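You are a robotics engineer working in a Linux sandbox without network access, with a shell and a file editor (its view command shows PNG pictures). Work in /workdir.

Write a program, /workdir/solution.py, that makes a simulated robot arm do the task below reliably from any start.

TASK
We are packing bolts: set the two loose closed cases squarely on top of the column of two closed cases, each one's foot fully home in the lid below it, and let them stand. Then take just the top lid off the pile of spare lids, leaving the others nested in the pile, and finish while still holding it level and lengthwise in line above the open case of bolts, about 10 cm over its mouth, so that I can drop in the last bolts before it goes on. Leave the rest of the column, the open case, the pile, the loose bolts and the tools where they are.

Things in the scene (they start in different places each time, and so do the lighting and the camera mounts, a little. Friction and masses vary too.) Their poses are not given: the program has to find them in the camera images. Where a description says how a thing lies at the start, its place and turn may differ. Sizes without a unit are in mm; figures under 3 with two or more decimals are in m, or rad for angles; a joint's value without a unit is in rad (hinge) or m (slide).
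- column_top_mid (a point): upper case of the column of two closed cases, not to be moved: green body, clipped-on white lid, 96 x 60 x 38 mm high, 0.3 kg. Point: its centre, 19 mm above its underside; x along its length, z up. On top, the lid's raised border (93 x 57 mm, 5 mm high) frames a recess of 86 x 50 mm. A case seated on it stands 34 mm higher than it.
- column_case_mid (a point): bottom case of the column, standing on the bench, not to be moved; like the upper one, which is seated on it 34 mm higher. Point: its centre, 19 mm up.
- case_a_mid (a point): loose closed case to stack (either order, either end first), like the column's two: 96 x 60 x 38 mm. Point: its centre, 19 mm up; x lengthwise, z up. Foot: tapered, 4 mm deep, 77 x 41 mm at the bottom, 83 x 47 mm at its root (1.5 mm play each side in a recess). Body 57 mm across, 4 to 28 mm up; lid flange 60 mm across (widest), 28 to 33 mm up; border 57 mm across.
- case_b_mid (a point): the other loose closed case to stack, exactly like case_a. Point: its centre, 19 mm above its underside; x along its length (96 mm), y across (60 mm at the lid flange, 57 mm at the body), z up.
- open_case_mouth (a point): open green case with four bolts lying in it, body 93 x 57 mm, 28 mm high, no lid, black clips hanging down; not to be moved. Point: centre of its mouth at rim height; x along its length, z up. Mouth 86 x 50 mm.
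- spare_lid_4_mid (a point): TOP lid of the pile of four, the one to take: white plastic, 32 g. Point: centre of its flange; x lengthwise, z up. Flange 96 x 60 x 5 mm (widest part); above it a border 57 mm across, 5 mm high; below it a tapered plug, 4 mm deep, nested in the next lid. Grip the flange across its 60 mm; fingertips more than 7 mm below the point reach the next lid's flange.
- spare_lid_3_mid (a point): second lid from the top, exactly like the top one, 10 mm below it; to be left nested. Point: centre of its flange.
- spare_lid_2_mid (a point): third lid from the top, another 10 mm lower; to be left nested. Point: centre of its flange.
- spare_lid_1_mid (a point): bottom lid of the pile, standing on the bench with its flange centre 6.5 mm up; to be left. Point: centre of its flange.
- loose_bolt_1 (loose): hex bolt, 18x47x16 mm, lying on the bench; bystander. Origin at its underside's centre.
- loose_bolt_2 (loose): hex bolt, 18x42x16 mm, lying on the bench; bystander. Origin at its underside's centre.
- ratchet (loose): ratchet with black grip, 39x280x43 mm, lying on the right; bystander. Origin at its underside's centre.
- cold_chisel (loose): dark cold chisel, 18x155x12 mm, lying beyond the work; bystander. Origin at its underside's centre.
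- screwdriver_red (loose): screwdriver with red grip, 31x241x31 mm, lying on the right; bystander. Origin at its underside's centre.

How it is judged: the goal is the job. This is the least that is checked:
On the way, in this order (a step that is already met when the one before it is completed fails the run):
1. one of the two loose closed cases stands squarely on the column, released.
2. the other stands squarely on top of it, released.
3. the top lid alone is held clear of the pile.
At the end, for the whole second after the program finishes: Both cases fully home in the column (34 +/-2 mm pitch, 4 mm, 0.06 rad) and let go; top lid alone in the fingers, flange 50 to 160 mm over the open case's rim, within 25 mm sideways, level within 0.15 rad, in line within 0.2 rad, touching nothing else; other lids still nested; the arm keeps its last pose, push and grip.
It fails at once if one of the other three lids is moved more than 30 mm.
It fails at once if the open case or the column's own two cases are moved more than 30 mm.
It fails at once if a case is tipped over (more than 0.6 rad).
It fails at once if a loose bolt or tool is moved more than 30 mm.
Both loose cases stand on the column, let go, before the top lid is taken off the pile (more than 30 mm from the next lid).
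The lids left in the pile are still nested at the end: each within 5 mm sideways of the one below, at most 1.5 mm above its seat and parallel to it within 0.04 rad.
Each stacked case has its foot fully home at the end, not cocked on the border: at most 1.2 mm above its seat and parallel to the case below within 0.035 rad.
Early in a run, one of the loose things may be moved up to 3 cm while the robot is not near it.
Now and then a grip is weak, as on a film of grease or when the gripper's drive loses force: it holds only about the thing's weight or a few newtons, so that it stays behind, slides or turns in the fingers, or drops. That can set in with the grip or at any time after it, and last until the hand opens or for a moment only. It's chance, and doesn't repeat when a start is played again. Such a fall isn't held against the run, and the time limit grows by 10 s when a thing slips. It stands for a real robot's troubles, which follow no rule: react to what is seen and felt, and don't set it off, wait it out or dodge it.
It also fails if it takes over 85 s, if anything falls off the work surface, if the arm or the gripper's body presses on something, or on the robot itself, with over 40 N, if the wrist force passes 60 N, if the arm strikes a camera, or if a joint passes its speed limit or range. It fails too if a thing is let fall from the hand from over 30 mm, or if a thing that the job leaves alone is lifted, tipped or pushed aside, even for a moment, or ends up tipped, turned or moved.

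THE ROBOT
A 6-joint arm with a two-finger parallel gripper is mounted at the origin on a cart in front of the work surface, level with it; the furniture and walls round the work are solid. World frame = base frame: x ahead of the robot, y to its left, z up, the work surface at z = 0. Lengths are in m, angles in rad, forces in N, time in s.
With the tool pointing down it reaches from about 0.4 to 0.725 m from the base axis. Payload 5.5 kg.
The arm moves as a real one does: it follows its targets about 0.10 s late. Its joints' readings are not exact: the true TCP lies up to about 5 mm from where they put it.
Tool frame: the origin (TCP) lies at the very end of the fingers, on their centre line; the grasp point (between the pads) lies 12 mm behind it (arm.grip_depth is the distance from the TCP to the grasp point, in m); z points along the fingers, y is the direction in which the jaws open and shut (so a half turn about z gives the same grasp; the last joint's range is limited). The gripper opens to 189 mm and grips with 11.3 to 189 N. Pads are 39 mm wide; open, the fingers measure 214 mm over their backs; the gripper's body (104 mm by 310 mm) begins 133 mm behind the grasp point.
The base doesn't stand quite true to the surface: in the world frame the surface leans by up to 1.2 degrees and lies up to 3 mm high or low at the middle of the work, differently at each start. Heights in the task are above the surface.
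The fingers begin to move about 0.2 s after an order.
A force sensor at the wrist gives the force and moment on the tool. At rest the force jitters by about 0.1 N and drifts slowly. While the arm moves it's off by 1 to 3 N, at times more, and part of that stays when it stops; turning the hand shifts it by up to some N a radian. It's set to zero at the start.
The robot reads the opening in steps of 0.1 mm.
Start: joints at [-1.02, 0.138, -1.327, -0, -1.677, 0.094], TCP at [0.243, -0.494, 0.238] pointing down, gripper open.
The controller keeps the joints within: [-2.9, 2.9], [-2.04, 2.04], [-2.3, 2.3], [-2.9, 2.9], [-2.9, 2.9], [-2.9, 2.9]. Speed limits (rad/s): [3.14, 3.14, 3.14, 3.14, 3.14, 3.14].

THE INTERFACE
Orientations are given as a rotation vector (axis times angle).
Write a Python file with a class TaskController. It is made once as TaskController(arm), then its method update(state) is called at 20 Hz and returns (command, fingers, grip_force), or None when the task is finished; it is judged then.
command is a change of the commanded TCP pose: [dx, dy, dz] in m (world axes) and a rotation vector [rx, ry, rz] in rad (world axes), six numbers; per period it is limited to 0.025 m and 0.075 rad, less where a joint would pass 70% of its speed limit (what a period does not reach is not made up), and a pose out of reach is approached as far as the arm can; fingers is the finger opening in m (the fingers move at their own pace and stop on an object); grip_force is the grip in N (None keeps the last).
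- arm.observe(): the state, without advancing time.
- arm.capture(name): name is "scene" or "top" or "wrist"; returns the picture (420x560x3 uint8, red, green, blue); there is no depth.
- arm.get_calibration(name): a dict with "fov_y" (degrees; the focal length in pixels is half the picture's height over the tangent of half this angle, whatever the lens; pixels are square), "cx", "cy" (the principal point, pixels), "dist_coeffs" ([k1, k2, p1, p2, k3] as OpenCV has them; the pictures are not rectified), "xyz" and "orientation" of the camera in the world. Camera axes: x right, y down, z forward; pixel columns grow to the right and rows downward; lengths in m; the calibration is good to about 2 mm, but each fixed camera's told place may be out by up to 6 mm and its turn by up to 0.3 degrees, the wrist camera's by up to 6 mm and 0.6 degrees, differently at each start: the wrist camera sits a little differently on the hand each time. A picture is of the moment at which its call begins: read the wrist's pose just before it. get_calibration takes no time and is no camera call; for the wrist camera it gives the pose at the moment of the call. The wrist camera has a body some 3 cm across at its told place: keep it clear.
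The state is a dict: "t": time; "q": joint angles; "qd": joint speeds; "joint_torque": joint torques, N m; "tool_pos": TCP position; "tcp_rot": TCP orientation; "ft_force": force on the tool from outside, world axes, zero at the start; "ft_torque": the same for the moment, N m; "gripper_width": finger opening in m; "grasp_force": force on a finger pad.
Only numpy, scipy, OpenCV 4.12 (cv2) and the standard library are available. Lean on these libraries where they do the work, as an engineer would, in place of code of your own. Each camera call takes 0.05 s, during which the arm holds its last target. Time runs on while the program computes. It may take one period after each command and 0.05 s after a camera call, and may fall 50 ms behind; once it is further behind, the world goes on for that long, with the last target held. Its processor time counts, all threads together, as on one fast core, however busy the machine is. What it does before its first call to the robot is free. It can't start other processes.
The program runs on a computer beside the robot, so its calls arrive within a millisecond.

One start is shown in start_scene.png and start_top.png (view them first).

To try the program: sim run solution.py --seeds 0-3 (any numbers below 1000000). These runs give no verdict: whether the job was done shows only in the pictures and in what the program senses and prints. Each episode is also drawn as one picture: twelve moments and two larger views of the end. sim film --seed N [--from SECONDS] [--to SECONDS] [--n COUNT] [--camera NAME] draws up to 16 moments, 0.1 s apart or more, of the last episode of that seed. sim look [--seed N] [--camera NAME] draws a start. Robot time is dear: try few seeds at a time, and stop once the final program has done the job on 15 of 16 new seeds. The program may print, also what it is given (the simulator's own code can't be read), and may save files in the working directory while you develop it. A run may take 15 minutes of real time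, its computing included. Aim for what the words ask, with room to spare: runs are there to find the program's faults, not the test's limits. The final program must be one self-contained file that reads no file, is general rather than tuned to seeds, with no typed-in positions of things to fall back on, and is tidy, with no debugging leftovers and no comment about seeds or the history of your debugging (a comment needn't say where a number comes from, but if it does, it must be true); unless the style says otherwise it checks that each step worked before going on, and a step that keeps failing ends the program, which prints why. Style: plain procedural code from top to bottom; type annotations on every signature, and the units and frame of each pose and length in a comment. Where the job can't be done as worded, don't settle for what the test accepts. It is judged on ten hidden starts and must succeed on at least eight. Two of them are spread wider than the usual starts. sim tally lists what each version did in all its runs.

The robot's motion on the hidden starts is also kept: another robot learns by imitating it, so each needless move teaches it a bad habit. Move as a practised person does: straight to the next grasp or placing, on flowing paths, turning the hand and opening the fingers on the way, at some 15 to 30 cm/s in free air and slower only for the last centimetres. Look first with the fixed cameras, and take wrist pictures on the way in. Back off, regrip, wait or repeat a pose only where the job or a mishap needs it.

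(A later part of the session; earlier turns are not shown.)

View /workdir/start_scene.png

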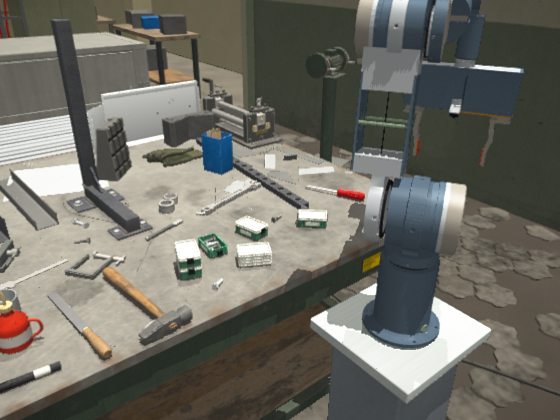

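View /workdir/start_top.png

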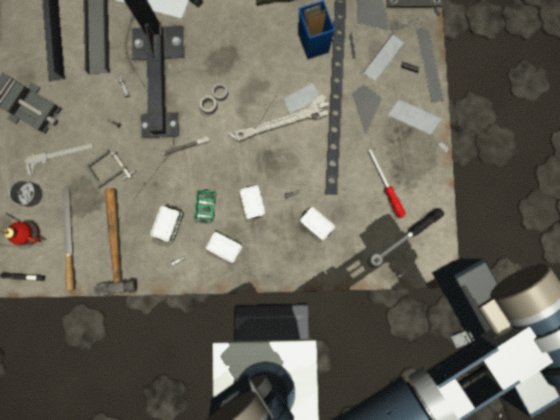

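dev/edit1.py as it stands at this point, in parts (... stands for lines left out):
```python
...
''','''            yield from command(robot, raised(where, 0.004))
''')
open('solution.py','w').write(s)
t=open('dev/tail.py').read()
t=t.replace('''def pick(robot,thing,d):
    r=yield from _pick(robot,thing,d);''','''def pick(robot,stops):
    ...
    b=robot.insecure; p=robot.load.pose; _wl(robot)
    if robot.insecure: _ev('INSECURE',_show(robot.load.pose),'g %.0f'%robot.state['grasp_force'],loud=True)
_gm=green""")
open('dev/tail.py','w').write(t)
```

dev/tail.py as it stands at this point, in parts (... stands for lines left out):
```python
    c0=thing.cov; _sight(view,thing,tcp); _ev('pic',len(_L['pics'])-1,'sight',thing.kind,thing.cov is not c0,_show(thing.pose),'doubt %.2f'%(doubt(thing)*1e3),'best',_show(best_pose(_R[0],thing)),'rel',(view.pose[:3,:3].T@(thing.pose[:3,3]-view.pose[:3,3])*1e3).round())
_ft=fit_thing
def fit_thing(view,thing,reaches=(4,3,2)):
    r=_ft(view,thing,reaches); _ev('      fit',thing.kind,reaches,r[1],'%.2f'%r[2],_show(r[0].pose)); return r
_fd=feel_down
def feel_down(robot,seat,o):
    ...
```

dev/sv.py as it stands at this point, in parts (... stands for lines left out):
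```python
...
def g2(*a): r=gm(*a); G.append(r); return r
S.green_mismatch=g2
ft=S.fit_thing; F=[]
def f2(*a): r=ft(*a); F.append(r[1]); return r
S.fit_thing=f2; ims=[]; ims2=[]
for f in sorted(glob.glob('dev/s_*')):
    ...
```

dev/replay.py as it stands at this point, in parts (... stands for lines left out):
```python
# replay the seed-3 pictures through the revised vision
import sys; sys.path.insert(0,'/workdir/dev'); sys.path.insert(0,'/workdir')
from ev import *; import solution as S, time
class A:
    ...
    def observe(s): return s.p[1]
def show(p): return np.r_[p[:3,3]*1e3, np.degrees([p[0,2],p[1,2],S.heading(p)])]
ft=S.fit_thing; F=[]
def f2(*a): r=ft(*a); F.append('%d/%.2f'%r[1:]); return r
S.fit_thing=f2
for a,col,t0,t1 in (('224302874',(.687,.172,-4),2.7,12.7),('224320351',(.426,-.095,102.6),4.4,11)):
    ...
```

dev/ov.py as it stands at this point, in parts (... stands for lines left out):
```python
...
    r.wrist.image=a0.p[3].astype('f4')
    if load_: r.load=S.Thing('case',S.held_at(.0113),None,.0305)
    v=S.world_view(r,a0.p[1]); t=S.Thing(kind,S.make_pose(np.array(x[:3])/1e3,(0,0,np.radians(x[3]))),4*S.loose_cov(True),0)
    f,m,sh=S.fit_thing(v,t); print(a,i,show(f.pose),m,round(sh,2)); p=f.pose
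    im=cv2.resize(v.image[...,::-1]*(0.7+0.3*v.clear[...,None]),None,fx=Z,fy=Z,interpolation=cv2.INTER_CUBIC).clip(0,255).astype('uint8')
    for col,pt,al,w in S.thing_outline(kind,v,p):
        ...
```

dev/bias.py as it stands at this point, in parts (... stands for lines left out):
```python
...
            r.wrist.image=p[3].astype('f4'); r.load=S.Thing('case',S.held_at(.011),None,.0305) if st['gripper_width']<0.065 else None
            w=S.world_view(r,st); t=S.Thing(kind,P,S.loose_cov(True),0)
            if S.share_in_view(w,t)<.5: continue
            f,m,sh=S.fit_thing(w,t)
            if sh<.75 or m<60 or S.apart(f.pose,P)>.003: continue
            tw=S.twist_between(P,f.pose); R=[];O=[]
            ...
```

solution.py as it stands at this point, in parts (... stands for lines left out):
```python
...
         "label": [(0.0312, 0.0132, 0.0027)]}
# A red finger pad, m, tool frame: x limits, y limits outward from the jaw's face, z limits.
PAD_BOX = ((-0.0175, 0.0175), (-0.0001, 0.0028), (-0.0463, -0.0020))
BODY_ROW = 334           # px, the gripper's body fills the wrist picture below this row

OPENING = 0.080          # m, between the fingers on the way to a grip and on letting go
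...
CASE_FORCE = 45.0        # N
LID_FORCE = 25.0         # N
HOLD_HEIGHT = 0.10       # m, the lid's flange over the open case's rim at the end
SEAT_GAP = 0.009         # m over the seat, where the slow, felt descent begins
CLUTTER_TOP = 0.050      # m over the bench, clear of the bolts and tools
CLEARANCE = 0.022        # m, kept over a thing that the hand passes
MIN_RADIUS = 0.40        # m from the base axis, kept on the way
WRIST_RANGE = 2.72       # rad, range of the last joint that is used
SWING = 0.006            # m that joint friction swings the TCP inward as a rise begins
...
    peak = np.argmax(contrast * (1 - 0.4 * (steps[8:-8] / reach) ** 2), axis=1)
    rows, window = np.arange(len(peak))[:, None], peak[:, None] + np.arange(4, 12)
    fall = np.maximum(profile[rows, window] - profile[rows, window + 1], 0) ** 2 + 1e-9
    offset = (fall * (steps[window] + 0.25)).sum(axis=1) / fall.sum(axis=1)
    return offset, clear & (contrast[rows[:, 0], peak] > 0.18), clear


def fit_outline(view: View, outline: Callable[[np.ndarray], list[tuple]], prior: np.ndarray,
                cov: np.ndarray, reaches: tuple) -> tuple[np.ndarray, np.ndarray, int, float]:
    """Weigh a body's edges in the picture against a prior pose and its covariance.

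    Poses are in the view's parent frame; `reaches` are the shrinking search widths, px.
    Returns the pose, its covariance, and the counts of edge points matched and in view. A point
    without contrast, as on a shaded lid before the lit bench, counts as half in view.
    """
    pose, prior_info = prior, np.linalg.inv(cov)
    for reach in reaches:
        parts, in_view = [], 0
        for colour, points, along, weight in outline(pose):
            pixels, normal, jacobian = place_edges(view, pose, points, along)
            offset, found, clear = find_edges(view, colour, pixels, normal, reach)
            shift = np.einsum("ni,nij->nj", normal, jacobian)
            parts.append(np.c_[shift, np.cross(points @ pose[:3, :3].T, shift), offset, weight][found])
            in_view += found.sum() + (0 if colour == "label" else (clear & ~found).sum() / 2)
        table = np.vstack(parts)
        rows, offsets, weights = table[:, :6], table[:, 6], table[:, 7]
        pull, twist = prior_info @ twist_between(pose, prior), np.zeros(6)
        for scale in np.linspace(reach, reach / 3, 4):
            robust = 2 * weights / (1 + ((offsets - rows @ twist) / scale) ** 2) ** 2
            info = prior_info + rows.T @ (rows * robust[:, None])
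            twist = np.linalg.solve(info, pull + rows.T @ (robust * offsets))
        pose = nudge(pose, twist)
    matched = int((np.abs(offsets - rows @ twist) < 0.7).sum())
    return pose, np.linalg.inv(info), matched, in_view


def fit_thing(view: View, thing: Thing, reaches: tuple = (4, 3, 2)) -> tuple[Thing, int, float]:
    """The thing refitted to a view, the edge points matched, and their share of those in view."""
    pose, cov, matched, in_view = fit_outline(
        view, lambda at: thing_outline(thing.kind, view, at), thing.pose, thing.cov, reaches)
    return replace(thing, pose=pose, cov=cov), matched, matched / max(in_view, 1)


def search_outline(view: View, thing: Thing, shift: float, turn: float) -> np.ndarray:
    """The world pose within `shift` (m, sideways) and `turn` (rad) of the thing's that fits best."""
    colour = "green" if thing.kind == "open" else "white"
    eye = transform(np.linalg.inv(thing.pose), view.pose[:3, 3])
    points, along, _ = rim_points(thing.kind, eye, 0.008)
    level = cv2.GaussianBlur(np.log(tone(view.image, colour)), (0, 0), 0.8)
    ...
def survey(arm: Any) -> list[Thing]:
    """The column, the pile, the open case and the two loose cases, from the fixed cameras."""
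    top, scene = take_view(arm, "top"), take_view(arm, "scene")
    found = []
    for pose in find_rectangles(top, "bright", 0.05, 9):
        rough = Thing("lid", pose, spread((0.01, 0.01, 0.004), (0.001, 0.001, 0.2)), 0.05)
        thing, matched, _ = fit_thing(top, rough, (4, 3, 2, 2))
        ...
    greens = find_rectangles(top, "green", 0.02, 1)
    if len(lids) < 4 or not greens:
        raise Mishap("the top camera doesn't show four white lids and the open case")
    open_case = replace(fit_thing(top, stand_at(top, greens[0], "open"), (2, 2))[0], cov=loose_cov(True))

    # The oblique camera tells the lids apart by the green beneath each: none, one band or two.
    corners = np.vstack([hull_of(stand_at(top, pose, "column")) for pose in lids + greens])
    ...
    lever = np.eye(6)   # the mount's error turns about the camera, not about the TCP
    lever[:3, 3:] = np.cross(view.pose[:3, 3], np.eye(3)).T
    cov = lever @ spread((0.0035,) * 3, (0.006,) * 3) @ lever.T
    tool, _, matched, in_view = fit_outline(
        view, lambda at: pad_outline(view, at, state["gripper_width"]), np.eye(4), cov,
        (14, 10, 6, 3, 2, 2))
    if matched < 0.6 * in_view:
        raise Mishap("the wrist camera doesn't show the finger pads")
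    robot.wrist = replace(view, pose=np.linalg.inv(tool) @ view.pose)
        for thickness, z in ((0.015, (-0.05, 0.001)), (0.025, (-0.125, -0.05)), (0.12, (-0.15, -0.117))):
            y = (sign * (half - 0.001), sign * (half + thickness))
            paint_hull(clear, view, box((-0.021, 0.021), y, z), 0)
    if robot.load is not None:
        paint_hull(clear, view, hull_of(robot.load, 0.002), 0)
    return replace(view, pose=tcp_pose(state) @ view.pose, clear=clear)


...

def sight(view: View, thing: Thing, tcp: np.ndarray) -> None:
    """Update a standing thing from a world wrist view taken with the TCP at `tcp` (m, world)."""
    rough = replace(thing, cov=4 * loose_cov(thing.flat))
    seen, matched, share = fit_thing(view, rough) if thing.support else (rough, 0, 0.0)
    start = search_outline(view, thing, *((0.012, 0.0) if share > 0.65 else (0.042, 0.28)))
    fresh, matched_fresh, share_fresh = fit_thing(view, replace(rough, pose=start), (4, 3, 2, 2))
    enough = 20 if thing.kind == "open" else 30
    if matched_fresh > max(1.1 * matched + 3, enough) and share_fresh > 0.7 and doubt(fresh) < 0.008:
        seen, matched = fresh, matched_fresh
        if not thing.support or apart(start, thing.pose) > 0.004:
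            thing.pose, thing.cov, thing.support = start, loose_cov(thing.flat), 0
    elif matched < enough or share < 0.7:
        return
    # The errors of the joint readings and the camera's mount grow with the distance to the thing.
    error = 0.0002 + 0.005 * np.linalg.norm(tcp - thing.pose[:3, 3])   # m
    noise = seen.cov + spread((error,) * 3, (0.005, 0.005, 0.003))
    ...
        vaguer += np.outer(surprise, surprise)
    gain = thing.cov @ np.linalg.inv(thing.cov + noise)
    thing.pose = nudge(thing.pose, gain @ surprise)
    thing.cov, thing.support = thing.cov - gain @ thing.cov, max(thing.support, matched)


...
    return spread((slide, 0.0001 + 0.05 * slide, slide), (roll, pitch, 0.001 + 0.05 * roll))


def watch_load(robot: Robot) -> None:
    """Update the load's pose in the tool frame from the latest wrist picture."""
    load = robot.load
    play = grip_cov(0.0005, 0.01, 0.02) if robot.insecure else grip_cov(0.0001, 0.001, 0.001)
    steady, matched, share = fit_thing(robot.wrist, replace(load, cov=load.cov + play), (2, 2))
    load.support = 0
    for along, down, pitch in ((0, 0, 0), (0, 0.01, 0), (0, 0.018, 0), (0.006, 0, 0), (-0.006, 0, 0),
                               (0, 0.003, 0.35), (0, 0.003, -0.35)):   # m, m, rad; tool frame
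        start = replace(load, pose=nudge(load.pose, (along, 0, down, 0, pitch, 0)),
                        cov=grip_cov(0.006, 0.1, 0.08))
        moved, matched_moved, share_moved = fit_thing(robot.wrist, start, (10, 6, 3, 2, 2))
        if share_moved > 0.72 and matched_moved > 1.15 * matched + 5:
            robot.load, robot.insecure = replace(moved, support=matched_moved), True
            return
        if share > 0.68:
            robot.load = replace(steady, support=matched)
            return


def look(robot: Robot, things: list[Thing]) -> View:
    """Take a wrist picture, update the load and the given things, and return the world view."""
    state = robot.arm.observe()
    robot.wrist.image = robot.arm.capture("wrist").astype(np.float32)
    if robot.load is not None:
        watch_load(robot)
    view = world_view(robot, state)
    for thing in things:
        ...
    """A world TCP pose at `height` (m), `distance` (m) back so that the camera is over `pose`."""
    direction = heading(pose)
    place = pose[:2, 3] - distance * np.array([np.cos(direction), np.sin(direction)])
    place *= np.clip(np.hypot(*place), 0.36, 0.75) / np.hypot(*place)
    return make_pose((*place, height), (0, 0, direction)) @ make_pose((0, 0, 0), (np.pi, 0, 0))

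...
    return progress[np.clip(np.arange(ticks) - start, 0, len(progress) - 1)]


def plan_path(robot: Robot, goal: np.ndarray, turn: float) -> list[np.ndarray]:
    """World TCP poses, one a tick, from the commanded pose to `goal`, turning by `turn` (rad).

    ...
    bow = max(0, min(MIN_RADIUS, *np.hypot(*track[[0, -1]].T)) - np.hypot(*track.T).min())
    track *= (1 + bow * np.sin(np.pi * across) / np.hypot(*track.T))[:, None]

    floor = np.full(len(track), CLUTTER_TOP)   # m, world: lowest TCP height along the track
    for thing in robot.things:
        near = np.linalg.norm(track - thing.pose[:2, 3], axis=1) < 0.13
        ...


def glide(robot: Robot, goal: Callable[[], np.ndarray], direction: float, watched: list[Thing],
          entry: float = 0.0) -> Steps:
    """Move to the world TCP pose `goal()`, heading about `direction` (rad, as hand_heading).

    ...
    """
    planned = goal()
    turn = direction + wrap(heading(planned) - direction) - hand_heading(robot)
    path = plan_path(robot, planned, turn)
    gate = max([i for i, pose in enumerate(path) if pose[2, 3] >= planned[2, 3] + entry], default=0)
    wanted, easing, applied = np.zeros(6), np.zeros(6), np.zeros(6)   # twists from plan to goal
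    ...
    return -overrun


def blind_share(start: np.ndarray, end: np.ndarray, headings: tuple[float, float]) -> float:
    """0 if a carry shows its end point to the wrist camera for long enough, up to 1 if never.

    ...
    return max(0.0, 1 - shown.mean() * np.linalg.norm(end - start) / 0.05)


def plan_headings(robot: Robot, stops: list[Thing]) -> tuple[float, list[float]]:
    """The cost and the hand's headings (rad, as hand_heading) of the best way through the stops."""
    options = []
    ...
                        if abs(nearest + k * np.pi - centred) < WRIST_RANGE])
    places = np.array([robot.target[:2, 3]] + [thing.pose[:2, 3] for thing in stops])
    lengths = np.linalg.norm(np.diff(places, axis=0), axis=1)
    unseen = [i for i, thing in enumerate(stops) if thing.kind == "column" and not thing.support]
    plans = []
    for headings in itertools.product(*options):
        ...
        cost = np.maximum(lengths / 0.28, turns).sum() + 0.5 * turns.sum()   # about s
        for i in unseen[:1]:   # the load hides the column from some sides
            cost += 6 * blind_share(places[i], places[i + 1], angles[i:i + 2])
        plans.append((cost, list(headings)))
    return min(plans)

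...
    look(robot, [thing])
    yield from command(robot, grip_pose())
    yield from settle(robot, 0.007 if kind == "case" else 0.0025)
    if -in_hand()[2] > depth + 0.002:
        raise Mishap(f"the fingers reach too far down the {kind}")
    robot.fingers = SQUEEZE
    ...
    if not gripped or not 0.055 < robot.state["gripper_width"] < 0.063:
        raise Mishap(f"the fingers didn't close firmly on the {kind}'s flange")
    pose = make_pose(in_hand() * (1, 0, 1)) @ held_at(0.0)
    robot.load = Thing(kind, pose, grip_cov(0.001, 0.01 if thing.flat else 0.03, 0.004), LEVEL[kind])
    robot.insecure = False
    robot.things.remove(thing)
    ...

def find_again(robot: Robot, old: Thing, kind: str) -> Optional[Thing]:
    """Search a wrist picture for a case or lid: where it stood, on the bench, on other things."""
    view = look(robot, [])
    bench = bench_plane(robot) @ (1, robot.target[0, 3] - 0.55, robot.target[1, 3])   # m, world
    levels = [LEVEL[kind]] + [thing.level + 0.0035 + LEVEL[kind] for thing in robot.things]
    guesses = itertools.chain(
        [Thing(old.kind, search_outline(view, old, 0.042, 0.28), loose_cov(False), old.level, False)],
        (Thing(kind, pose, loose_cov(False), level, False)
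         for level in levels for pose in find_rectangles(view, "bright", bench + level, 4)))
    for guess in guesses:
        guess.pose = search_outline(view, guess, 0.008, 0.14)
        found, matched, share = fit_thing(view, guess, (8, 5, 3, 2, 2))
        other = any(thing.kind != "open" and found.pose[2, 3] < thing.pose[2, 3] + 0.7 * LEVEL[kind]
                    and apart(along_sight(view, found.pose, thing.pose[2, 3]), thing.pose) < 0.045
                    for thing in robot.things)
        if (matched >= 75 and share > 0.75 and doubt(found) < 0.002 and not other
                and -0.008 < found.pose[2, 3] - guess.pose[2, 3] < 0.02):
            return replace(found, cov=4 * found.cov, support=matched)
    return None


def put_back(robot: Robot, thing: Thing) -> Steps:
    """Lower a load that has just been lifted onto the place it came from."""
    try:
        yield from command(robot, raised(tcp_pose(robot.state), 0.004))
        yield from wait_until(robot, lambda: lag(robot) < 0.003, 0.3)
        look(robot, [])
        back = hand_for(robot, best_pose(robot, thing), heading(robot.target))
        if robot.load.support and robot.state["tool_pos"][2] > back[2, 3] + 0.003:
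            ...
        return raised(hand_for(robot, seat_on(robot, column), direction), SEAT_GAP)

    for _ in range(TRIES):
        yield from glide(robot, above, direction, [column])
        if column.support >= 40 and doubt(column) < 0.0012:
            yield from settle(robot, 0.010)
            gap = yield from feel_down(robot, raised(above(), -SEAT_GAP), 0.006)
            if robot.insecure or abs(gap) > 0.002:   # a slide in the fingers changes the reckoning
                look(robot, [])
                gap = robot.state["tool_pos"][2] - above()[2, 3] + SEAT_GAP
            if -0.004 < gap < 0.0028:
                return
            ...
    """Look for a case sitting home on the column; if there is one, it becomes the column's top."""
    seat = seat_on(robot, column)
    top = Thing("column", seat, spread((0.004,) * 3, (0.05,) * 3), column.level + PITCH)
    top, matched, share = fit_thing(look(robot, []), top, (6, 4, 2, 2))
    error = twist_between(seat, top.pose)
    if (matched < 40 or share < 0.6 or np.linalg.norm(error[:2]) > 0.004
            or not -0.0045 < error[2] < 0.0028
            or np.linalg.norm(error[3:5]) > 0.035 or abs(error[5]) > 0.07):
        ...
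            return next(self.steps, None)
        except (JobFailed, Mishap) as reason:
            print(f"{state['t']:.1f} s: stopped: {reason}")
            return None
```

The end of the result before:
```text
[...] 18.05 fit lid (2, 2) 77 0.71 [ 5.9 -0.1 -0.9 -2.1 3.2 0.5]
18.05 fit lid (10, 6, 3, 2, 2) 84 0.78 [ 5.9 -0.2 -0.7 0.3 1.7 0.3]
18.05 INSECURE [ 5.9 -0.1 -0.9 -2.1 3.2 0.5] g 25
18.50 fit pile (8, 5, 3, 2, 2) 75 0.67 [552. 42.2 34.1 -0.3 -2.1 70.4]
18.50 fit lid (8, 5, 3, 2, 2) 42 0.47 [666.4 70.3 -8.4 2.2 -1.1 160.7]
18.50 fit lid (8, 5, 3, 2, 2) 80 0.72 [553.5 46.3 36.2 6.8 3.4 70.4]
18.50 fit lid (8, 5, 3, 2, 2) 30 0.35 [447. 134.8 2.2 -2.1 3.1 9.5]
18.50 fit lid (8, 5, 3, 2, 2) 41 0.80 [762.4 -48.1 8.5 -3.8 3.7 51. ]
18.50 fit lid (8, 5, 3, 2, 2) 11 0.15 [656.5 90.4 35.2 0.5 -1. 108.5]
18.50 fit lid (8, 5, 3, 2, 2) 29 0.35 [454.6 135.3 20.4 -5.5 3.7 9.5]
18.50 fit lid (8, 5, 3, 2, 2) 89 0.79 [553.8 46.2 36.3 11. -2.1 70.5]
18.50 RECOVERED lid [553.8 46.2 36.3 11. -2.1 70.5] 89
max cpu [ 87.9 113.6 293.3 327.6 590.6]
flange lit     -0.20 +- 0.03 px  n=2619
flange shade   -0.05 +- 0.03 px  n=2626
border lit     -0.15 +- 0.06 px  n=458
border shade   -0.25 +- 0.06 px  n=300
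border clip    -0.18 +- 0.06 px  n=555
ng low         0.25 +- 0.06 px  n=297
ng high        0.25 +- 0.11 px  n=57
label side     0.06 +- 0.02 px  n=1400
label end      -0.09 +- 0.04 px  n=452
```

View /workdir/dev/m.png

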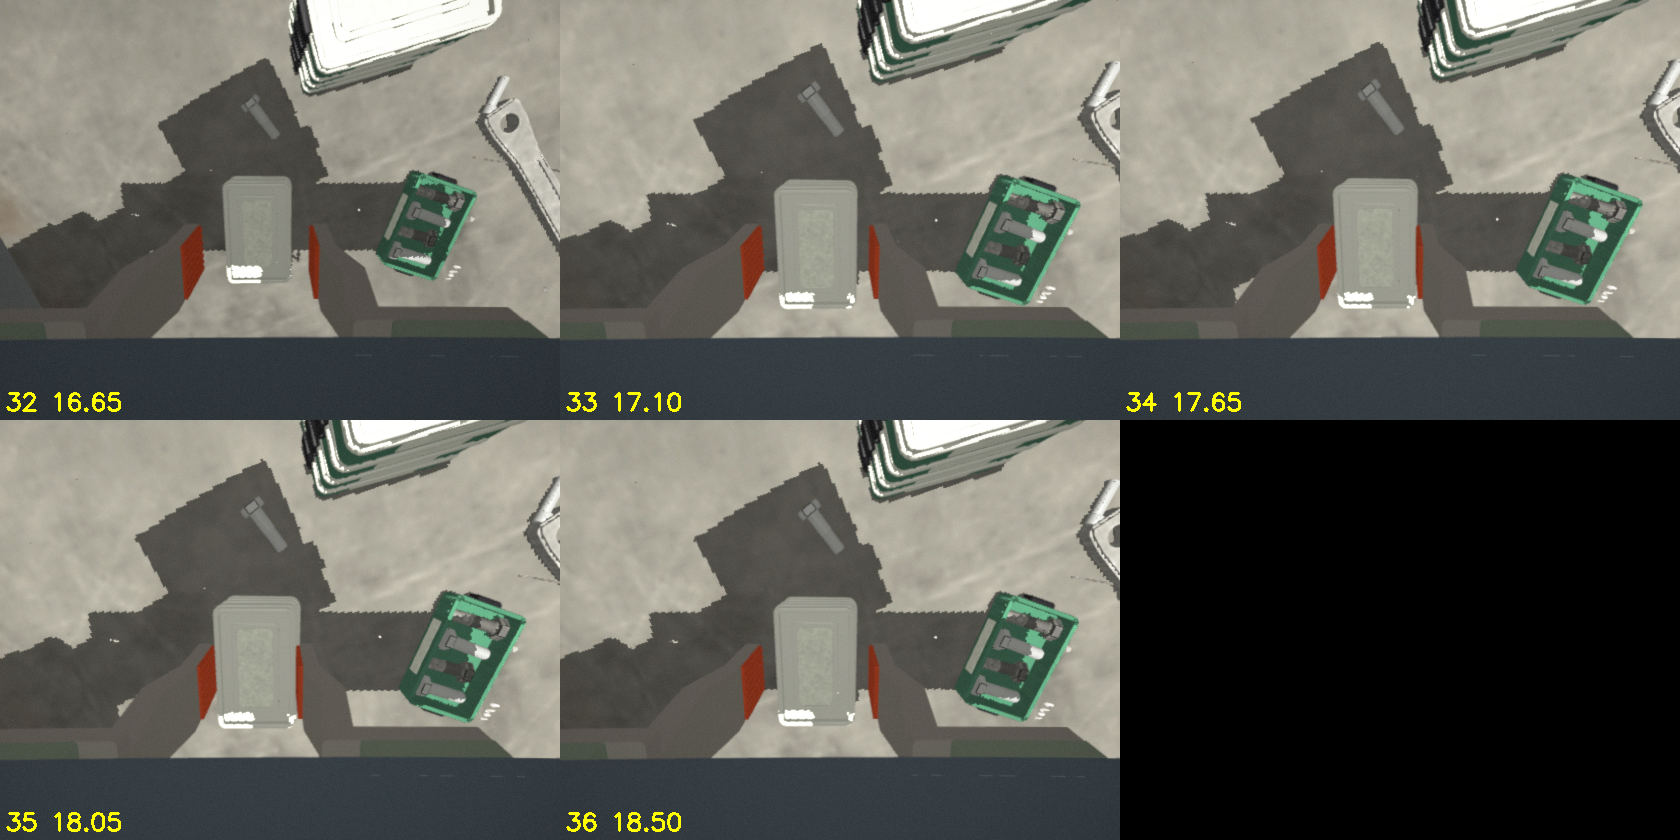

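```bash
cd /workdir; cat > dev/edit5.py <<'E'
s=open('solution.py').read()
def rep(a,b):
    global s
    assert s.count(a)==1,a
    s=s.replace(a,b)
def block(start,end,new):
    global s
    a=s.index(start); b=s.index(end,a); s=s[:a]+new+s[b:]
rep('''BODY_ROW = 334 ''','''EDGE_BIAS = {"white": -0.13, "not green": 0.25}   # px outward, at which these edges appear
BODY_ROW = 334 ''')
rep('''MIN_RADIUS = 0.40        # m from the base axis, kept on the way''','''REACH = (0.37, 0.75)     # m from the base axis, between which the hand travels''')
rep('''    offset = (fall * (steps[window] + 0.25)).sum(axis=1) / fall.sum(axis=1)
''','''    offset = (fall * (steps[window] + 0.25)).sum(axis=1) / fall.sum(axis=1) - EDGE_BIAS.get(colour, 0)
''')
block('def fit_outline','def search_outline','''def fit_outline(view: View, outline: Callable[[np.ndarray], list[tuple]], prior: np.ndarray,
                cov: np.ndarray, reaches: tuple) -> tuple[np.ndarray, np.ndarray, int, float]:
    """Weigh a body's edges in the picture against a prior pose and its covariance.

    Poses are in the view's parent frame; `reaches` are the shrinking search widths, px.
    Returns the pose, its covariance, the number of edge points matched, and the matched share
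    of the dependable ones in view. A point with no contrast, as on a shaded lid before the
    lit bench, counts as half a miss.
    """
    pose, prior_info = prior, np.linalg.inv(cov)
    for reach in reaches:
        parts, faint = [], 0
        for colour, points, along, weight in outline(pose):
            pixels, normal, jacobian = place_edges(view, pose, points, along)
            offset, found, clear = find_edges(view, colour, pixels, normal, reach)
            shift = np.einsum("ni,nij->nj", normal, jacobian)
            turn = np.cross(points @ pose[:3, :3].T, shift)
            parts.append(np.c_[shift, turn, offset, weight][found])
            faint += np.sum(clear & ~found & (weight > 0.7))
        table = np.vstack(parts)
        rows, offsets, weights = table[:, :6], table[:, 6], table[:, 7]
        pull, twist = prior_info @ twist_between(pose, prior), np.zeros(6)
        for scale in np.linspace(reach, reach / 3, 4):
            robust = 2 * weights / (1 + ((offsets - rows @ twist) / scale) ** 2) ** 2
            info = prior_info + rows.T @ (rows * robust[:, None])
            twist = np.linalg.solve(info, pull + rows.T @ (robust * offsets))
        pose = nudge(pose, twist)
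    matched = np.abs(offsets - rows @ twist) < 0.7
    share = matched[weights > 0.7].sum() / max(np.sum(weights > 0.7) + faint / 2, 1)
    return pose, np.linalg.inv(info), int(matched.sum()), float(share)


def fit_thing(view: View, thing: Thing, reaches: tuple = (4, 3, 2)) -> tuple[Thing, float]:
    """The thing refitted to a view, and the matched share of its outline."""
    pose, cov, matched, share = fit_outline(
        view, lambda at: thing_outline(thing.kind, view, at), thing.pose, thing.cov, reaches)
    return replace(thing, pose=pose, cov=cov, support=matched), share


''')
rep('''    tool, _, matched, in_view = fit_outline(''','''    tool, _, _, share = fit_outline(''')
rep('if matched < 0.6 * in_view:','if share < 0.6:')
block('''    found = []
    for pose in find_rect''','''    greens =''','''    cov = spread((0.01, 0.01, 0.004), (0.001, 0.001, 0.2))
    found = [fit_thing(top, Thing("lid", pose, cov, 0.05), (4, 3, 2, 2))[0]
             for pose in find_rectangles(top, "bright", 0.05, 9)]
    lids = [lid.pose for lid in sorted(found, key=lambda lid: -lid.support)[:4] if lid.support > 75]
''')
rep('''    open_case = replace(fit_thing(top, stand_at(top, greens[0], "open"), (2, 2))[0], cov=loose_cov(True))
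''','''    open_case = stand_at(top, fit_thing(top, stand_at(top, greens[0], "open"))[0].pose, "open")
''')
block('''    rough = replace(thing, cov=4 *''','''    # The errors of the joint''','''    rough = replace(thing, cov=4 * loose_cov(thing.flat))
    seen, share = fit_thing(view, rough) if thing.support else (rough, 0.0)
    start = search_outline(view, thing, *((0.012, 0.0) if share > 0.65 else (0.042, 0.28)))
    fresh, share_fresh = fit_thing(view, replace(rough, pose=start), (4, 3, 2, 2))
    enough = 20 if thing.kind == "open" else 30
    if fresh.support > max(1.1 * seen.support + 3, enough) and share_fresh > 0.7 and doubt(fresh) < 0.008:
        seen = fresh
        if not thing.support or apart(start, thing.pose) > 0.004:
            thing.pose, thing.cov, thing.support = start, loose_cov(thing.flat), 0
    elif seen.support < enough or share < 0.7:
        return
''')
rep('max(thing.support, matched)','max(thing.support, seen.support)')
block('def watch_load','def look(','''def watch_load(robot: Robot) -> None:
    """Check the load in the latest wrist picture, and refit its pose if it has moved."""
    load = robot.load
    steady, share = fit_thing(robot.wrist, replace(load, cov=grip_cov(0.0005, 0.005, 0.005)), (2, 2))
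    load.support = steady.support if share > 0.68 else 0
    starts = [(0, 0, 0)]   # along the load (m), towards the fingertips (m), pitch (rad)
    if not load.support:
        starts += [(0, 0.01, 0), (0, 0.018, 0), (0.006, 0, 0), (-0.006, 0, 0),
                   (0, 0.003, 0.35), (0, 0.003, -0.35)]
    fits = [fit_thing(robot.wrist, replace(load, pose=nudge(load.pose, (along, 0, down, 0, pitch, 0)),
                                           cov=grip_cov(0.006, 0.1, 0.08)), (10, 6, 3, 2, 2))
            for along, down, pitch in starts]
    moved, share = max(fits, key=lambda fit: fit[0].support)
    if share > 0.72 and moved.support > (1.03 if robot.insecure else 1.2) * steady.support + 3:
        robot.load, robot.insecure = moved, True


''')
rep('''    if robot.load is not None:
        watch_load(robot)
''','''    if robot.load is not None and not any(   # a held lid doesn't stand out against the pile
            robot.load.kind == "lid" and thing.kind == "pile" and apart(tcp_pose(state), thing.pose) < 0.08
            for thing in robot.things):
        watch_load(robot)
''')
rep('np.clip(np.hypot(*place), 0.36, 0.75)','np.clip(np.hypot(*place), *REACH)')
block('def plan_path','''    floor = np.full''','''def plan_route(start: np.ndarray, goal: np.ndarray, camera_first: bool) -> np.ndarray:
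    """Evenly spaced world places (x, y in m) from one world TCP pose to another.

    With `camera_first` the route curves so that the goal passes under the wrist camera.
    """
    first, last, forward = start[:2, 3], goal[:2, 3], goal[:2, 0]
    run_in = max(0.0, 0.16 - 0.5 * (last - first) @ forward) if camera_first else 0.0   # m
    part = np.linspace(0, 1, 60)[:, None]
    route = last + (1 - part) ** 2 * (first - last) - 2 * part * (1 - part) * run_in * forward
    radius = np.hypot(*route.T)
    kept = np.clip(radius, min(REACH[0], *radius[[0, -1]]), max(REACH[1], *radius[[0, -1]]))
    bow = np.convolve(kept - radius, np.hanning(15) / 7, "same") * np.minimum(20 * part * (1 - part), 1)[:, 0]
    route *= (1 + bow / radius)[:, None]
    along = np.r_[0, np.cumsum(np.linalg.norm(np.diff(route, axis=0), axis=1) + 1e-9)]
    return np.transpose([np.interp(part[:, 0] * along[-1], along, values) for values in route.T])


def route_length(route: np.ndarray) -> float:
    """Length of a route of world places, m."""
    return float(np.linalg.norm(np.diff(route, axis=0), axis=1).sum())


def plan_path(robot: Robot, goal: np.ndarray, turn: float, camera_first: bool) -> list[np.ndarray]:
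    """World TCP poses, one a tick, from the commanded pose to `goal`, turning by `turn` (rad).

    The rise, the traverse and the descent overlap as far as the things below allow.
    """
    start = robot.target
    route = plan_route(start, goal, camera_first)
    length = route_length(route)
    across = ramp(length, 0.28, 0.55, int(1.1 * len(ramp(turn, 1.0, 2.5))))
    spin = delayed(ramp(turn, 1.0, 2.5, int(0.75 * len(across))), 0, len(across))
    track = np.transpose([np.interp(across, np.linspace(0, 1, len(route)), values) for values in route.T])

''')
rep('''          entry: float = 0.0) -> Steps:''','''          entry: float = 0.0, camera_first: bool = False) -> Steps:''')
rep('plan_path(robot, planned, turn)','plan_path(robot, planned, turn, camera_first)')
block('def blind_share','def plan_headings','')
block('''    unseen = [i for i''','''        plans.append''','''    unseen = [i for i, thing in enumerate(stops) if thing.kind == "column" and doubt(thing) > KNOWN]
    plans = []
    for headings in itertools.product(*options):
        turns = np.abs(np.diff((hand_heading(robot), *headings)))
        cost = np.maximum(lengths / 0.28, turns).sum() + 0.5 * turns.sum()   # about s
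        for i in unseen[:1]:   # the load hides the column unless the camera arrives first
            forward = np.array([np.cos(headings[i]), np.sin(headings[i])])
            lead = (places[i + 1] - places[i]) @ forward / max(lengths[i], 0.01)
            lookout = np.hypot(*(places[i + 1] - 0.07 * forward))   # m from the base axis
            cost += 0.5 * turns[i] + 1.5 * (1 - lead) ** 2 + 60 * abs(lookout - np.clip(lookout, *REACH))
''')
rep('''SEAT_GAP = 0.009 ''','''KNOWN = 0.0007           # m, doubt about the column's place below which it needn't be seen again
SEAT_GAP = 0.009 ''')
rep('''glide(robot, above, direction, [column])
        if column.support >= 40 and doubt(column) < 0.0012:''','''glide(robot, above, direction, [column], camera_first=doubt(column) > KNOWN)
        if column.support >= 40 and doubt(column) < 0.0011:''')
rep('''            if robot.insecure or abs(gap) > 0.002:   # a slide in the fingers changes the reckoning
                look(robot, [])
''','''            if robot.insecure or gap > 0.002:   # a slide in the fingers changes the reckoning
                robot.insecure = True
                look(robot, [])
''')
rep('''    if -in_hand()[2] > depth + 0.002:''','''    if -in_hand()[2] > depth + (0.006 if kind == "case" else 0.002):''')
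rep('''grip_cov(0.001, 0.01 if thing.flat else 0.03, 0.004), LEVEL[kind])''','''thing.cov, LEVEL[kind], support=thing.support)''')
rep('thing.cov, LEVEL[kind], support=thing.support)','grip_cov(0.001, 0.01, 0.005), LEVEL[kind], support=thing.support)')
block('''    view = look(robot, [])
    bench =''','''    return None
''','''    view = look(robot, [])
    start = search_outline(view, replace(old, pose=best_pose(robot, old)), 0.02, 0.14)
    found, share = fit_thing(view, replace(old, pose=start, cov=spread((0.005, 0.005, 0.001), (0.004, 0.004, 0.05))))
    if found.support >= 60 and share > 0.72 and abs(found.pose[2, 3] - start[2, 3]) < 0.0025:
        return replace(found, cov=found.cov + spread((0.001,) * 3, (0.005,) * 3))

    bench = bench_plane(robot) @ (1, robot.target[0, 3] - 0.55, robot.target[1, 3])   # m, world
    for base in [None] + robot.things:
        level = LEVEL[kind] + (0.0 if base is None else base.level + 0.0035)
        if base is not None and share_in_view(view, base) < 0.3:
            continue
        for pose in find_rectangles(view, "bright", bench + level, 5):
            if base is not None and apart(pose, base.pose) > 0.06:
                continue
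            nested = kind == "lid" and base is not None and base.kind == "pile" and apart(pose, base.pose) < 0.02
            guess = Thing("pile" if nested else kind, pose, loose_cov(False), level, flat=False)
            guess.pose = search_outline(view, guess, 0.01, 0.14)
            found, share = fit_thing(view, guess, (8, 5, 3, 2, 2))
            other = any(thing.kind != "open" and found.pose[2, 3] < thing.pose[2, 3] + 0.7 * LEVEL[kind]
                        and apart(along_sight(view, found.pose, thing.pose[2, 3]), thing.pose) < 0.045
                        for thing in robot.things)
            if (found.support >= 70 and share > 0.75 and doubt(found) < 0.003 and not other
                    and -0.008 < found.pose[2, 3] - pose[2, 3] < 0.02):
                return replace(found, cov=4 * found.cov)
''')
rep('''    top, matched, share = fit_thing(look''','''    top, share = fit_thing(look''')
rep('if (matched < 40 or share','if (top.support < 40 or share')
open('solution.py','w').write(s)
t=open('dev/tail.py').read()
t=t.replace("r[1],'%.2f'%r[2]","r[0].support,'%.2f'%r[1]")
open('dev/tail.py','w').write(t)
import re
for f,a,b in(('dev/sv.py','F.append(r[1])','F.append(r[0].support)'),('dev/replay.py',"'%d/%.2f'%r[1:]","'%d/%.2f'%(r[0].support,r[1])"),('dev/ov.py','f,m,sh=S.fit_thing(v,t);','f,sh=S.fit_thing(v,t); m=f.support;'),('dev/bias.py','f,m,sh=S.fit_thing(w,t)','f,sh=S.fit_thing(w,t); m=f.support')):
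    t=open(f).read(); assert a in t; open(f,'w').write(t.replace(a,b))
E
python3 dev/edit5.py; python3 dev/sv.py | cut -c1-75 | sort -t'[' -k2 | head -30 | awk '{printf "%s | ", $0} NR%2==0{print ""}'; python3 dev/bench.py 224060728 224320351 224302874 224874280 224928501 225249653 225239861 225233186 225242517 | tr -s ' '
cat > dev/inhand.py <<'E'
import sys; sys.path.insert(0,'/workdir/dev'); sys.path.insert(0,'/workdir')
from ov import *
for a in sys.argv[1:]:
    L=load(a); a0=A(L['pics'][2]); r=S.Robot(a0,a0.observe(),None); S.calibrate_wrist(r)
    g=[(float(e.split()[0]),e.split()[2]) for e in L['ev'] if 'GRIP' in e]+[(99,'')]
    for (t0,k),(t1,_) in zip(g,g[1:]):
        k='case' if k=='case' else 'lid'; P=[];Q=[]
        for p in L['pics']:
            if t0+(1 if k=='lid' else 0)<p[1]['t']<t1 and .055<p[1]['gripper_width']<.061:
                r.wrist.image=p[3].astype('f4'); H=S.held_at(.0113 if k=='case' else .002)
                f,sh=S.fit_thing(r.wrist,S.Thing(k,H,S.grip_cov(.006,.1,.08),0),(10,6,3,2,2)); s,sh2=S.fit_thing(r.wrist,S.Thing(k,H,S.grip_cov(.0005,.005,.005),0),(2,2))
                P.append(show(f.pose)[:5]); Q.append((f.support/s.support,sh,sh2))
        if P: Q=np.array(Q); print(a,k,len(P),np.median(P,0),np.std(P,0),'ratio max %.2f share min %.2f %.2f'%(Q[:,0].max(),Q[:,1].min(),Q[:,2].min()))
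E
python3 dev/inhand.py 224060728 224320351 224874280 224928501 225249653 225239861 225233186 225242517
```

```text
22 0.20 [116, 124, 62, 124, 124, 44, 41, 53, 53, 92] [159. 244.] [  93.   2 | 10 0.19 [119, 124, 124, 121, 52, 49, 43, 39, 41, 92] [215. 301.] [  93.   2 | 
18 0.20 [120, 121, 124, 116, 46, 62, 28, 62, 43, 87] [110. 251.] [  93.   2 | 23 0.20 [120, 124, 123, 118, 62, 50, 36, 46, 66, 92] [109. 248.] [  91.   2 | 
26 0.21 [124, 115, 124, 124, 64, 56, 47, 55, 45, 92] [670. 804.] [  95.   2 | 02 0.22 [124, 115, 124, 93, 84, 50, 17, 52, 48, 92] [239. 339.] [  94.   20 | 
17 0.20 [124, 118, 121, 124, 66, 26, 45, 28, 42, 92] [325. 369.] [  87.   2 | 21 0.20 [124, 121, 124, 62, 114, 54, 40, 48, 33, 91] [646. 698.] [  89.   2 | 
00 0.22 [124, 122, 122, 124, 62, 63, 46, 54, 45, 92] [132. 240.] [  93.   2 | 14 0.19 [124, 122, 124, 124, 56, 40, 62, 45, 37, 92] [200. 296.] [  93.   2 | 
01 0.22 [124, 124, 116, 118, 62, 45, 40, 35, 32, 92] [194. 317.] [  92.   2 | 25 0.20 [124, 124, 116, 124, 62, 45, 26, 42, 68, 92] [156. 292.] [  93.   2 | 
11 0.20 [124, 124, 124, 109, 62, 46, 48, 28, 65, 92] [163. 318.] [  95.   1 | 07 0.20 [124, 124, 124, 124, 45, 32, 33, 40, 45, 92] [211. 258.] [  90.   2 | 
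27 0.20 [124, 124, 124, 124, 47, 36, 35, 40, 34, 92] [145. 242.] [  90.   1 | 19 0.20 [124, 124, 124, 124, 52, 64, 52, 46, 67, 92] [139. 265.] [  92.   2 | 
03 0.22 [124, 124, 124, 124, 56, 46, 37, 65, 60, 92] [371. 506.] [  90.   2 | 13 0.19 [124, 124, 124, 124, 62, 27, 51, 40, 45, 92] [104. 187.] [  90.   1 | 
08 0.20 [124, 124, 124, 62, 124, 44, 46, 48, 49, 92] [186. 269.] [  92.   2 | 12 0.20 [124, 124, 83, 124, 122, 45, 27, 35, 40, 92] [529. 635.] [  88.   2 | 
09 0.19 [124, 62, 124, 124, 124, 48, 48, 42, 34, 92] [318. 420.] [  90.   1 | 05 0.22 [124, 72, 124, 124, 124, 27, 40, 43, 36, 92] [185. 298.] [  86.   2 | 
20 0.20 [62, 120, 115, 108, 105, 45, 45, 64, 47, 92] [418. 568.] [  90.   2 | 24 0.20 [62, 124, 123, 121, 118, 44, 44, 53, 52, 92] [463. 589.] [  86.   2 | 
04 0.22 [62, 124, 124, 124, 124, 37, 43, 45, 49, 92] [128. 247.] [  89.   2 | 16 0.19 [62, 124, 124, 124, 124, 45, 51, 57, 29, 92] [308. 399.] [  93.   2 | 
15 0.19 [76, 124, 124, 117, 124, 41, 42, 45, 40, 92] [209. 306.] [  89.   2 | 06 0.21 [92, 124, 119, 124, 124, 51, 51, 56, 42, 92] [ 69. 183.] [  90.   2 | 
224060728 case 6 6 consensus [ 565. -348.8 27.1] run [ 565.4 -349.1 26.2] maha [0.9 0.8 0.7 0.3 0.5 0.9]
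224060728 case 4 4 consensus [580.4 310.2 34.1] run [580.4 310.9 33.9] maha [1.2 0.8 0.9 0.6]
224060728 pile 9 8 consensus [454.2 294.7 39.4] run [454.5 294.5 38.6] maha [1.2 0.9 0.7 1.1 0.4 1. 0.8 1.1]
224060728 column 4 3 consensus [641.2 -83.7 63.1] run [641.6 -82.9 63.5] maha [0.6 0.3 0.9]
224320351 case 2 2 consensus [663.3 205.3 30.7] run [663. 205.3 29. ] maha [0.2 0.1]
224320351 case 9 9 consensus [630.6 -44.6 28.1] run [630.6 -44.5 26.2] maha [1.5 0.7 1.9 2.2 1.6 0.6 0.7 0.9 2.1]
224320351 pile 13 13 consensus [ 414.8 -248.6 30.9] run [ 415.3 -249. 30.7] maha [0.5 0.3 0.3 0.9 1. 1.6 0.3 0.2 0.4 0.7 1.4 0.8 2.3]
224320351 column 3 3 consensus [417.9 -98.1 61.8] run [417.3 -99.2 60.1] maha [1.8 0.3 1.2]
224302874 case 1 1 consensus [ 523. -336.8 23.6] run [ 522.9 -336.9 22.4] maha [0.]
224302874 case 2 1 consensus [460.8 294.2 25.8] run [461. 293.7 24.2] maha [0.]
224302874 pile 16 13 consensus [552.8 43.2 33. ] run [555.4 48.3 33.1] maha [0.2 0.2 0.6 8. 0.7 0.6 2.8 1.2 0.3 4.2 0.8 0.9 0.9]
 BAD 27 [-14.4 5.2 0.7] rel [-7.9 12.4 9.7]
 BAD 42 [ -4. -10. 0.2] rel [-12.5 4.8 13.1]
224302874 column 2 1 consensus [680.7 168.9 62.4] run [681.4 167.5 61.9] maha [0.]
224874280 case 3 3 consensus [407.9 242.1 29. ] run [407.9 242.1 28.5] maha [0.7 0.2 0.2]
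224874280 case 8 7 consensus [564.8 153.9 25.9] run [564.8 153.9 25.5] maha [17.6 18. 3.7 2. 0.8 0.5 0.2]
 BAD 4 [13.7 18.6 -4.1] rel [ -2.4 -16.2 4.5]
 BAD 5 [12.2 17.8 -1.8] rel [ 3.9 -17.4 3.5]
 BAD 7 [ 5.1 -1.9 -3.4] rel [ 4.5 -17.3 2.4]
224874280 pile 16 14 consensus [681.5 -29.3 30.7] run [681.6 -29.3 30.2] maha [0.1 0.6 0.6 0.4 0.6 0.6 0.3 2. 0.6 0.7 0.2 0.5 0.4 0.6]
224874280 column 3 1 consensus [ 538.3 -123.3 57.7] run [ 538.1 -122.5 57.8] maha [0.]
224928501 case 4 4 consensus [ 508.9 -176.4 27.4] run [ 508.8 -176.2 26.7] maha [0.8 1.1 0.4 0.7]
224928501 case 3 3 consensus [593.4 139.9 32.3] run [593.3 139.9 31.8] maha [0.7 0.4 0.4]
224928501 pile 16 15 consensus [561.7 -49.8 35.4] run [561.8 -50.2 34.3] maha [1.7 1. 1.1 1.2 1. 0.8 0.5 0.4 0.5 1.1 0.6 0.2 1. 0.4 1.4]
224928501 column 12 8 consensus [ 564.7 -338.8 58.1] run [ 564.6 -338.7 58.2] maha [1.1 0.9 0.6 0.6 0.2 0.4 0.5 0.9]
225249653 case 2 2 consensus [ 523. -336.8 23.5] run [ 523. -336.6 22.9] maha [0.4 0.2]
225249653 case 3 2 consensus [460.9 294.2 25.6] run [460.9 294.2 25.2] maha [0.6 0.3]
225249653 pile 12 10 consensus [553.2 43.4 33.4] run [551.5 41.9 31.1] maha [0.5 0.5 1.8 0.7 3.5 0.3 1.2 1.4 1.4 0.9]
225249653 column 8 4 consensus [680.8 168. 61.8] run [680.8 168.1 60.9] maha [1.1 0.4 0.6 0.4]
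225239861 case 6 5 consensus [539.8 -92.1 30.2] run [539.8 -92.2 29.5] maha [1.1 0.9 1. 0.6 0.9]
225239861 case 15 11 consensus [661.9 65.3 27.3] run [661.8 65.2 26.7] maha [1.1 1.2 0.4 0.7 0.8 0.7 0.9 1.1 0.5 0.9 1.9]
225239861 pile 18 18 consensus [577.3 197.2 33.6] run [577.4 197.1 33.2] maha [0.5 2.4 2.4 0.5 1.6 0.4 1. 1.4 1.2 0.7 0.6 1.4 1. 0.6 1.6 0.4 0.8 1.3]
225239861 column 12 5 consensus [469. 38.3 64.9] run [468.9 38.4 64.3] maha [1.2 0.4 0.9 0.6 2.2]
225233186 case 2 2 consensus [ 424.4 -246.8 23.8] run [ 424.3 -246.7 23.4] maha [0.3 0.1]
225233186 case 6 5 consensus [505.3 7.4 27.7] run [505.5 7.4 27.4] maha [1.7 1.8 1.9 1. 1.3]
225233186 pile 20 20 consensus [682.7 121. 34.5] run [682.8 121. 34.1] maha [1.1 1.2 0.5 0.4 0.5 0.3 0.1 0.8 0.6 0.8 0.6 0.5 0.5 0.5 0.5 0.6 0.7 1.1 0.6 1.4]
225233186 column 3 2 consensus [526.5 205.7 63.8] run [526.5 205.9 63.3] maha [0.5 0.5]
225242517 case 4 4 consensus [499.1 -63.7 30.4] run [499.1 -63.6 30. ] maha [1.4 1.3 0.4 0.6]
225242517 case 8 8 consensus [687.3 63.7 27.3] run [687.1 63.8 26.6] maha [0.7 0.5 1. 1.1 0.5 1.2 0.6 0.9]
225242517 case 12 12 consensus [687.6 63.7 27.5] run [687.7 63.8 26.8] maha [1.1 0.6 1. 0.8 0.4 1.1 1.3 1.5 0.5 0.9 0.5 0.5]
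225242517 column 5 5 consensus [530.8 217. 63.8] run [530.9 217. 63.3] maha [1.7 2. 0.9 0.9 0.4]
{'case': [100, 91, 3], 'pile': [120, 111, 2], 'column': [52, 32, 0]}
224060728 case 6 [ -0.3  -0.1 -10.6  -0.2   0.7] [0.1 0.1 0.4 0.3 0.3] ratio max 1.01 share min 0.81 0.82
224060728 case 4 [ -0.9  -0.1 -10.5   0.5   0. ] [0.1 0.1 0.3 0.4 0.4] ratio max 1.05 share min 0.81 0.78
224060728 lid 5 [ 0.1 -0.1 -1.7 -1.4  0.8] [1.  0.1 0.6 1.7 0.6] ratio max 1.03 share min 0.79 0.79
224320351 case 10 [ -0.5  -0.2 -11.    2.2   1.5] [0.1 0.  0.3 0.3 0.2] ratio max 1.10 share min 0.86 0.73
224320351 case 3 [-1.3 -0.3 -9.8  1.9  0.5] [0.2 0.1 0.7 0.6 0.1] ratio max 1.04 share min 0.81 0.73
224320351 lid 6 [-2.  -0.4  1.4  0.4  0.5] [0.2 0.1 0.7 0.5 0.6] ratio max 1.21 share min 0.82 0.60
224874280 case 7 [-0.2 -0.1 -7.6  0.6 -1. ] [0.3 0.1 2.1 0.7 0.5] ratio max 1.24 share min 0.86 0.71
224874280 case 4 [  0.7  -0.1 -11.    0.2  -0.3] [0.  0.  0.1 0.1 0.2] ratio max 1.03 share min 0.85 0.85
224874280 lid 2 [-1.4 -0.  -0.7 -0.1 -0.2] [0.  0.  0.  0.  0.2] ratio max 1.02 share min 0.96 0.95
224928501 case 9 [  0.3  -0.1 -12.7   0.1  -0.7] [0.1 0.  0.2 0.2 0.3] ratio max 1.05 share min 0.87 0.86
224928501 case 4 [ -0.1  -0.1 -11.9   0.3  -0.7] [0.  0.  0.1 0.1 0.2] ratio max 1.04 share min 0.89 0.86
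224928501 lid 4 [-0.3 -0.1 -2.5 -0.4 -0.4] [0.1 0.  0.1 0.1 0.2] ratio max 1.03 share min 0.86 0.86
225249653 case 11 [  0.2  -0.1 -12.2  -0.4  -0.3] [0.1 0.  0.2 0.2 0.5] ratio max 1.03 share min 0.78 0.77
225249653 case 5 [ -0.4  -0.1 -10.7   0.3  -1.3] [0.1 0.  0.2 0.2 0.4] ratio max 1.10 share min 0.79 0.75
225239861 case 8 [ -0.3  -0.1 -12.7   0.2   0.6] [0.1 0.  0.2 0.3 0.6] ratio max 1.05 share min 0.82 0.83
225239861 case 3 [  1.1  -0.  -12.8   0.7   0.4] [0.  0.  0.1 0.1 0.2] ratio max 1.06 share min 0.84 0.84
225239861 lid 6 [-0.2 -0.1 -2.5 -0.3 -0.1] [0.1 0.  0.2 0.1 0.4] ratio max 1.02 share min 0.90 0.90
225233186 case 6 [  1.5  -0.2 -12.7   1.1   0.3] [0.1 0.  0.4 0.4 0.7] ratio max 1.19 share min 0.79 0.76
225233186 case 5 [  0.6  -0.1 -10.5   0.6  -0.3] [0.2 0.  0.3 0.1 0.4] ratio max 1.04 share min 0.89 0.87
225233186 lid 3 [ 0.8  0.  -3.3 -0.7 -1.2] [0.5 0.1 1.3 4.4 1.4] ratio max 1.01 share min 0.71 0.84
225242517 case 9 [  2.2  -0.1 -13.8   0.8   0.4] [0.  0.  0.1 0.1 0.2] ratio max 1.20 share min 0.90 0.77
225242517 case 1 [ -0.4  -0.  -10.    0.5  -0.2] [0. 0. 0. 0. 0.] ratio max 1.01 share min 0.96 0.95
225242517 case 3 [  0.4  -0.  -12.   -0.1  -0.5] [0.1 0.  0.2 0.2 0.3] ratio max 1.01 share min 0.90 0.90
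225242517 lid 5 [-0.5 -0.  -1.9  0.1  0.3] [0.  0.  0.2 0.4 0.2] ratio max 1.02 share min 0.91 0.91
```

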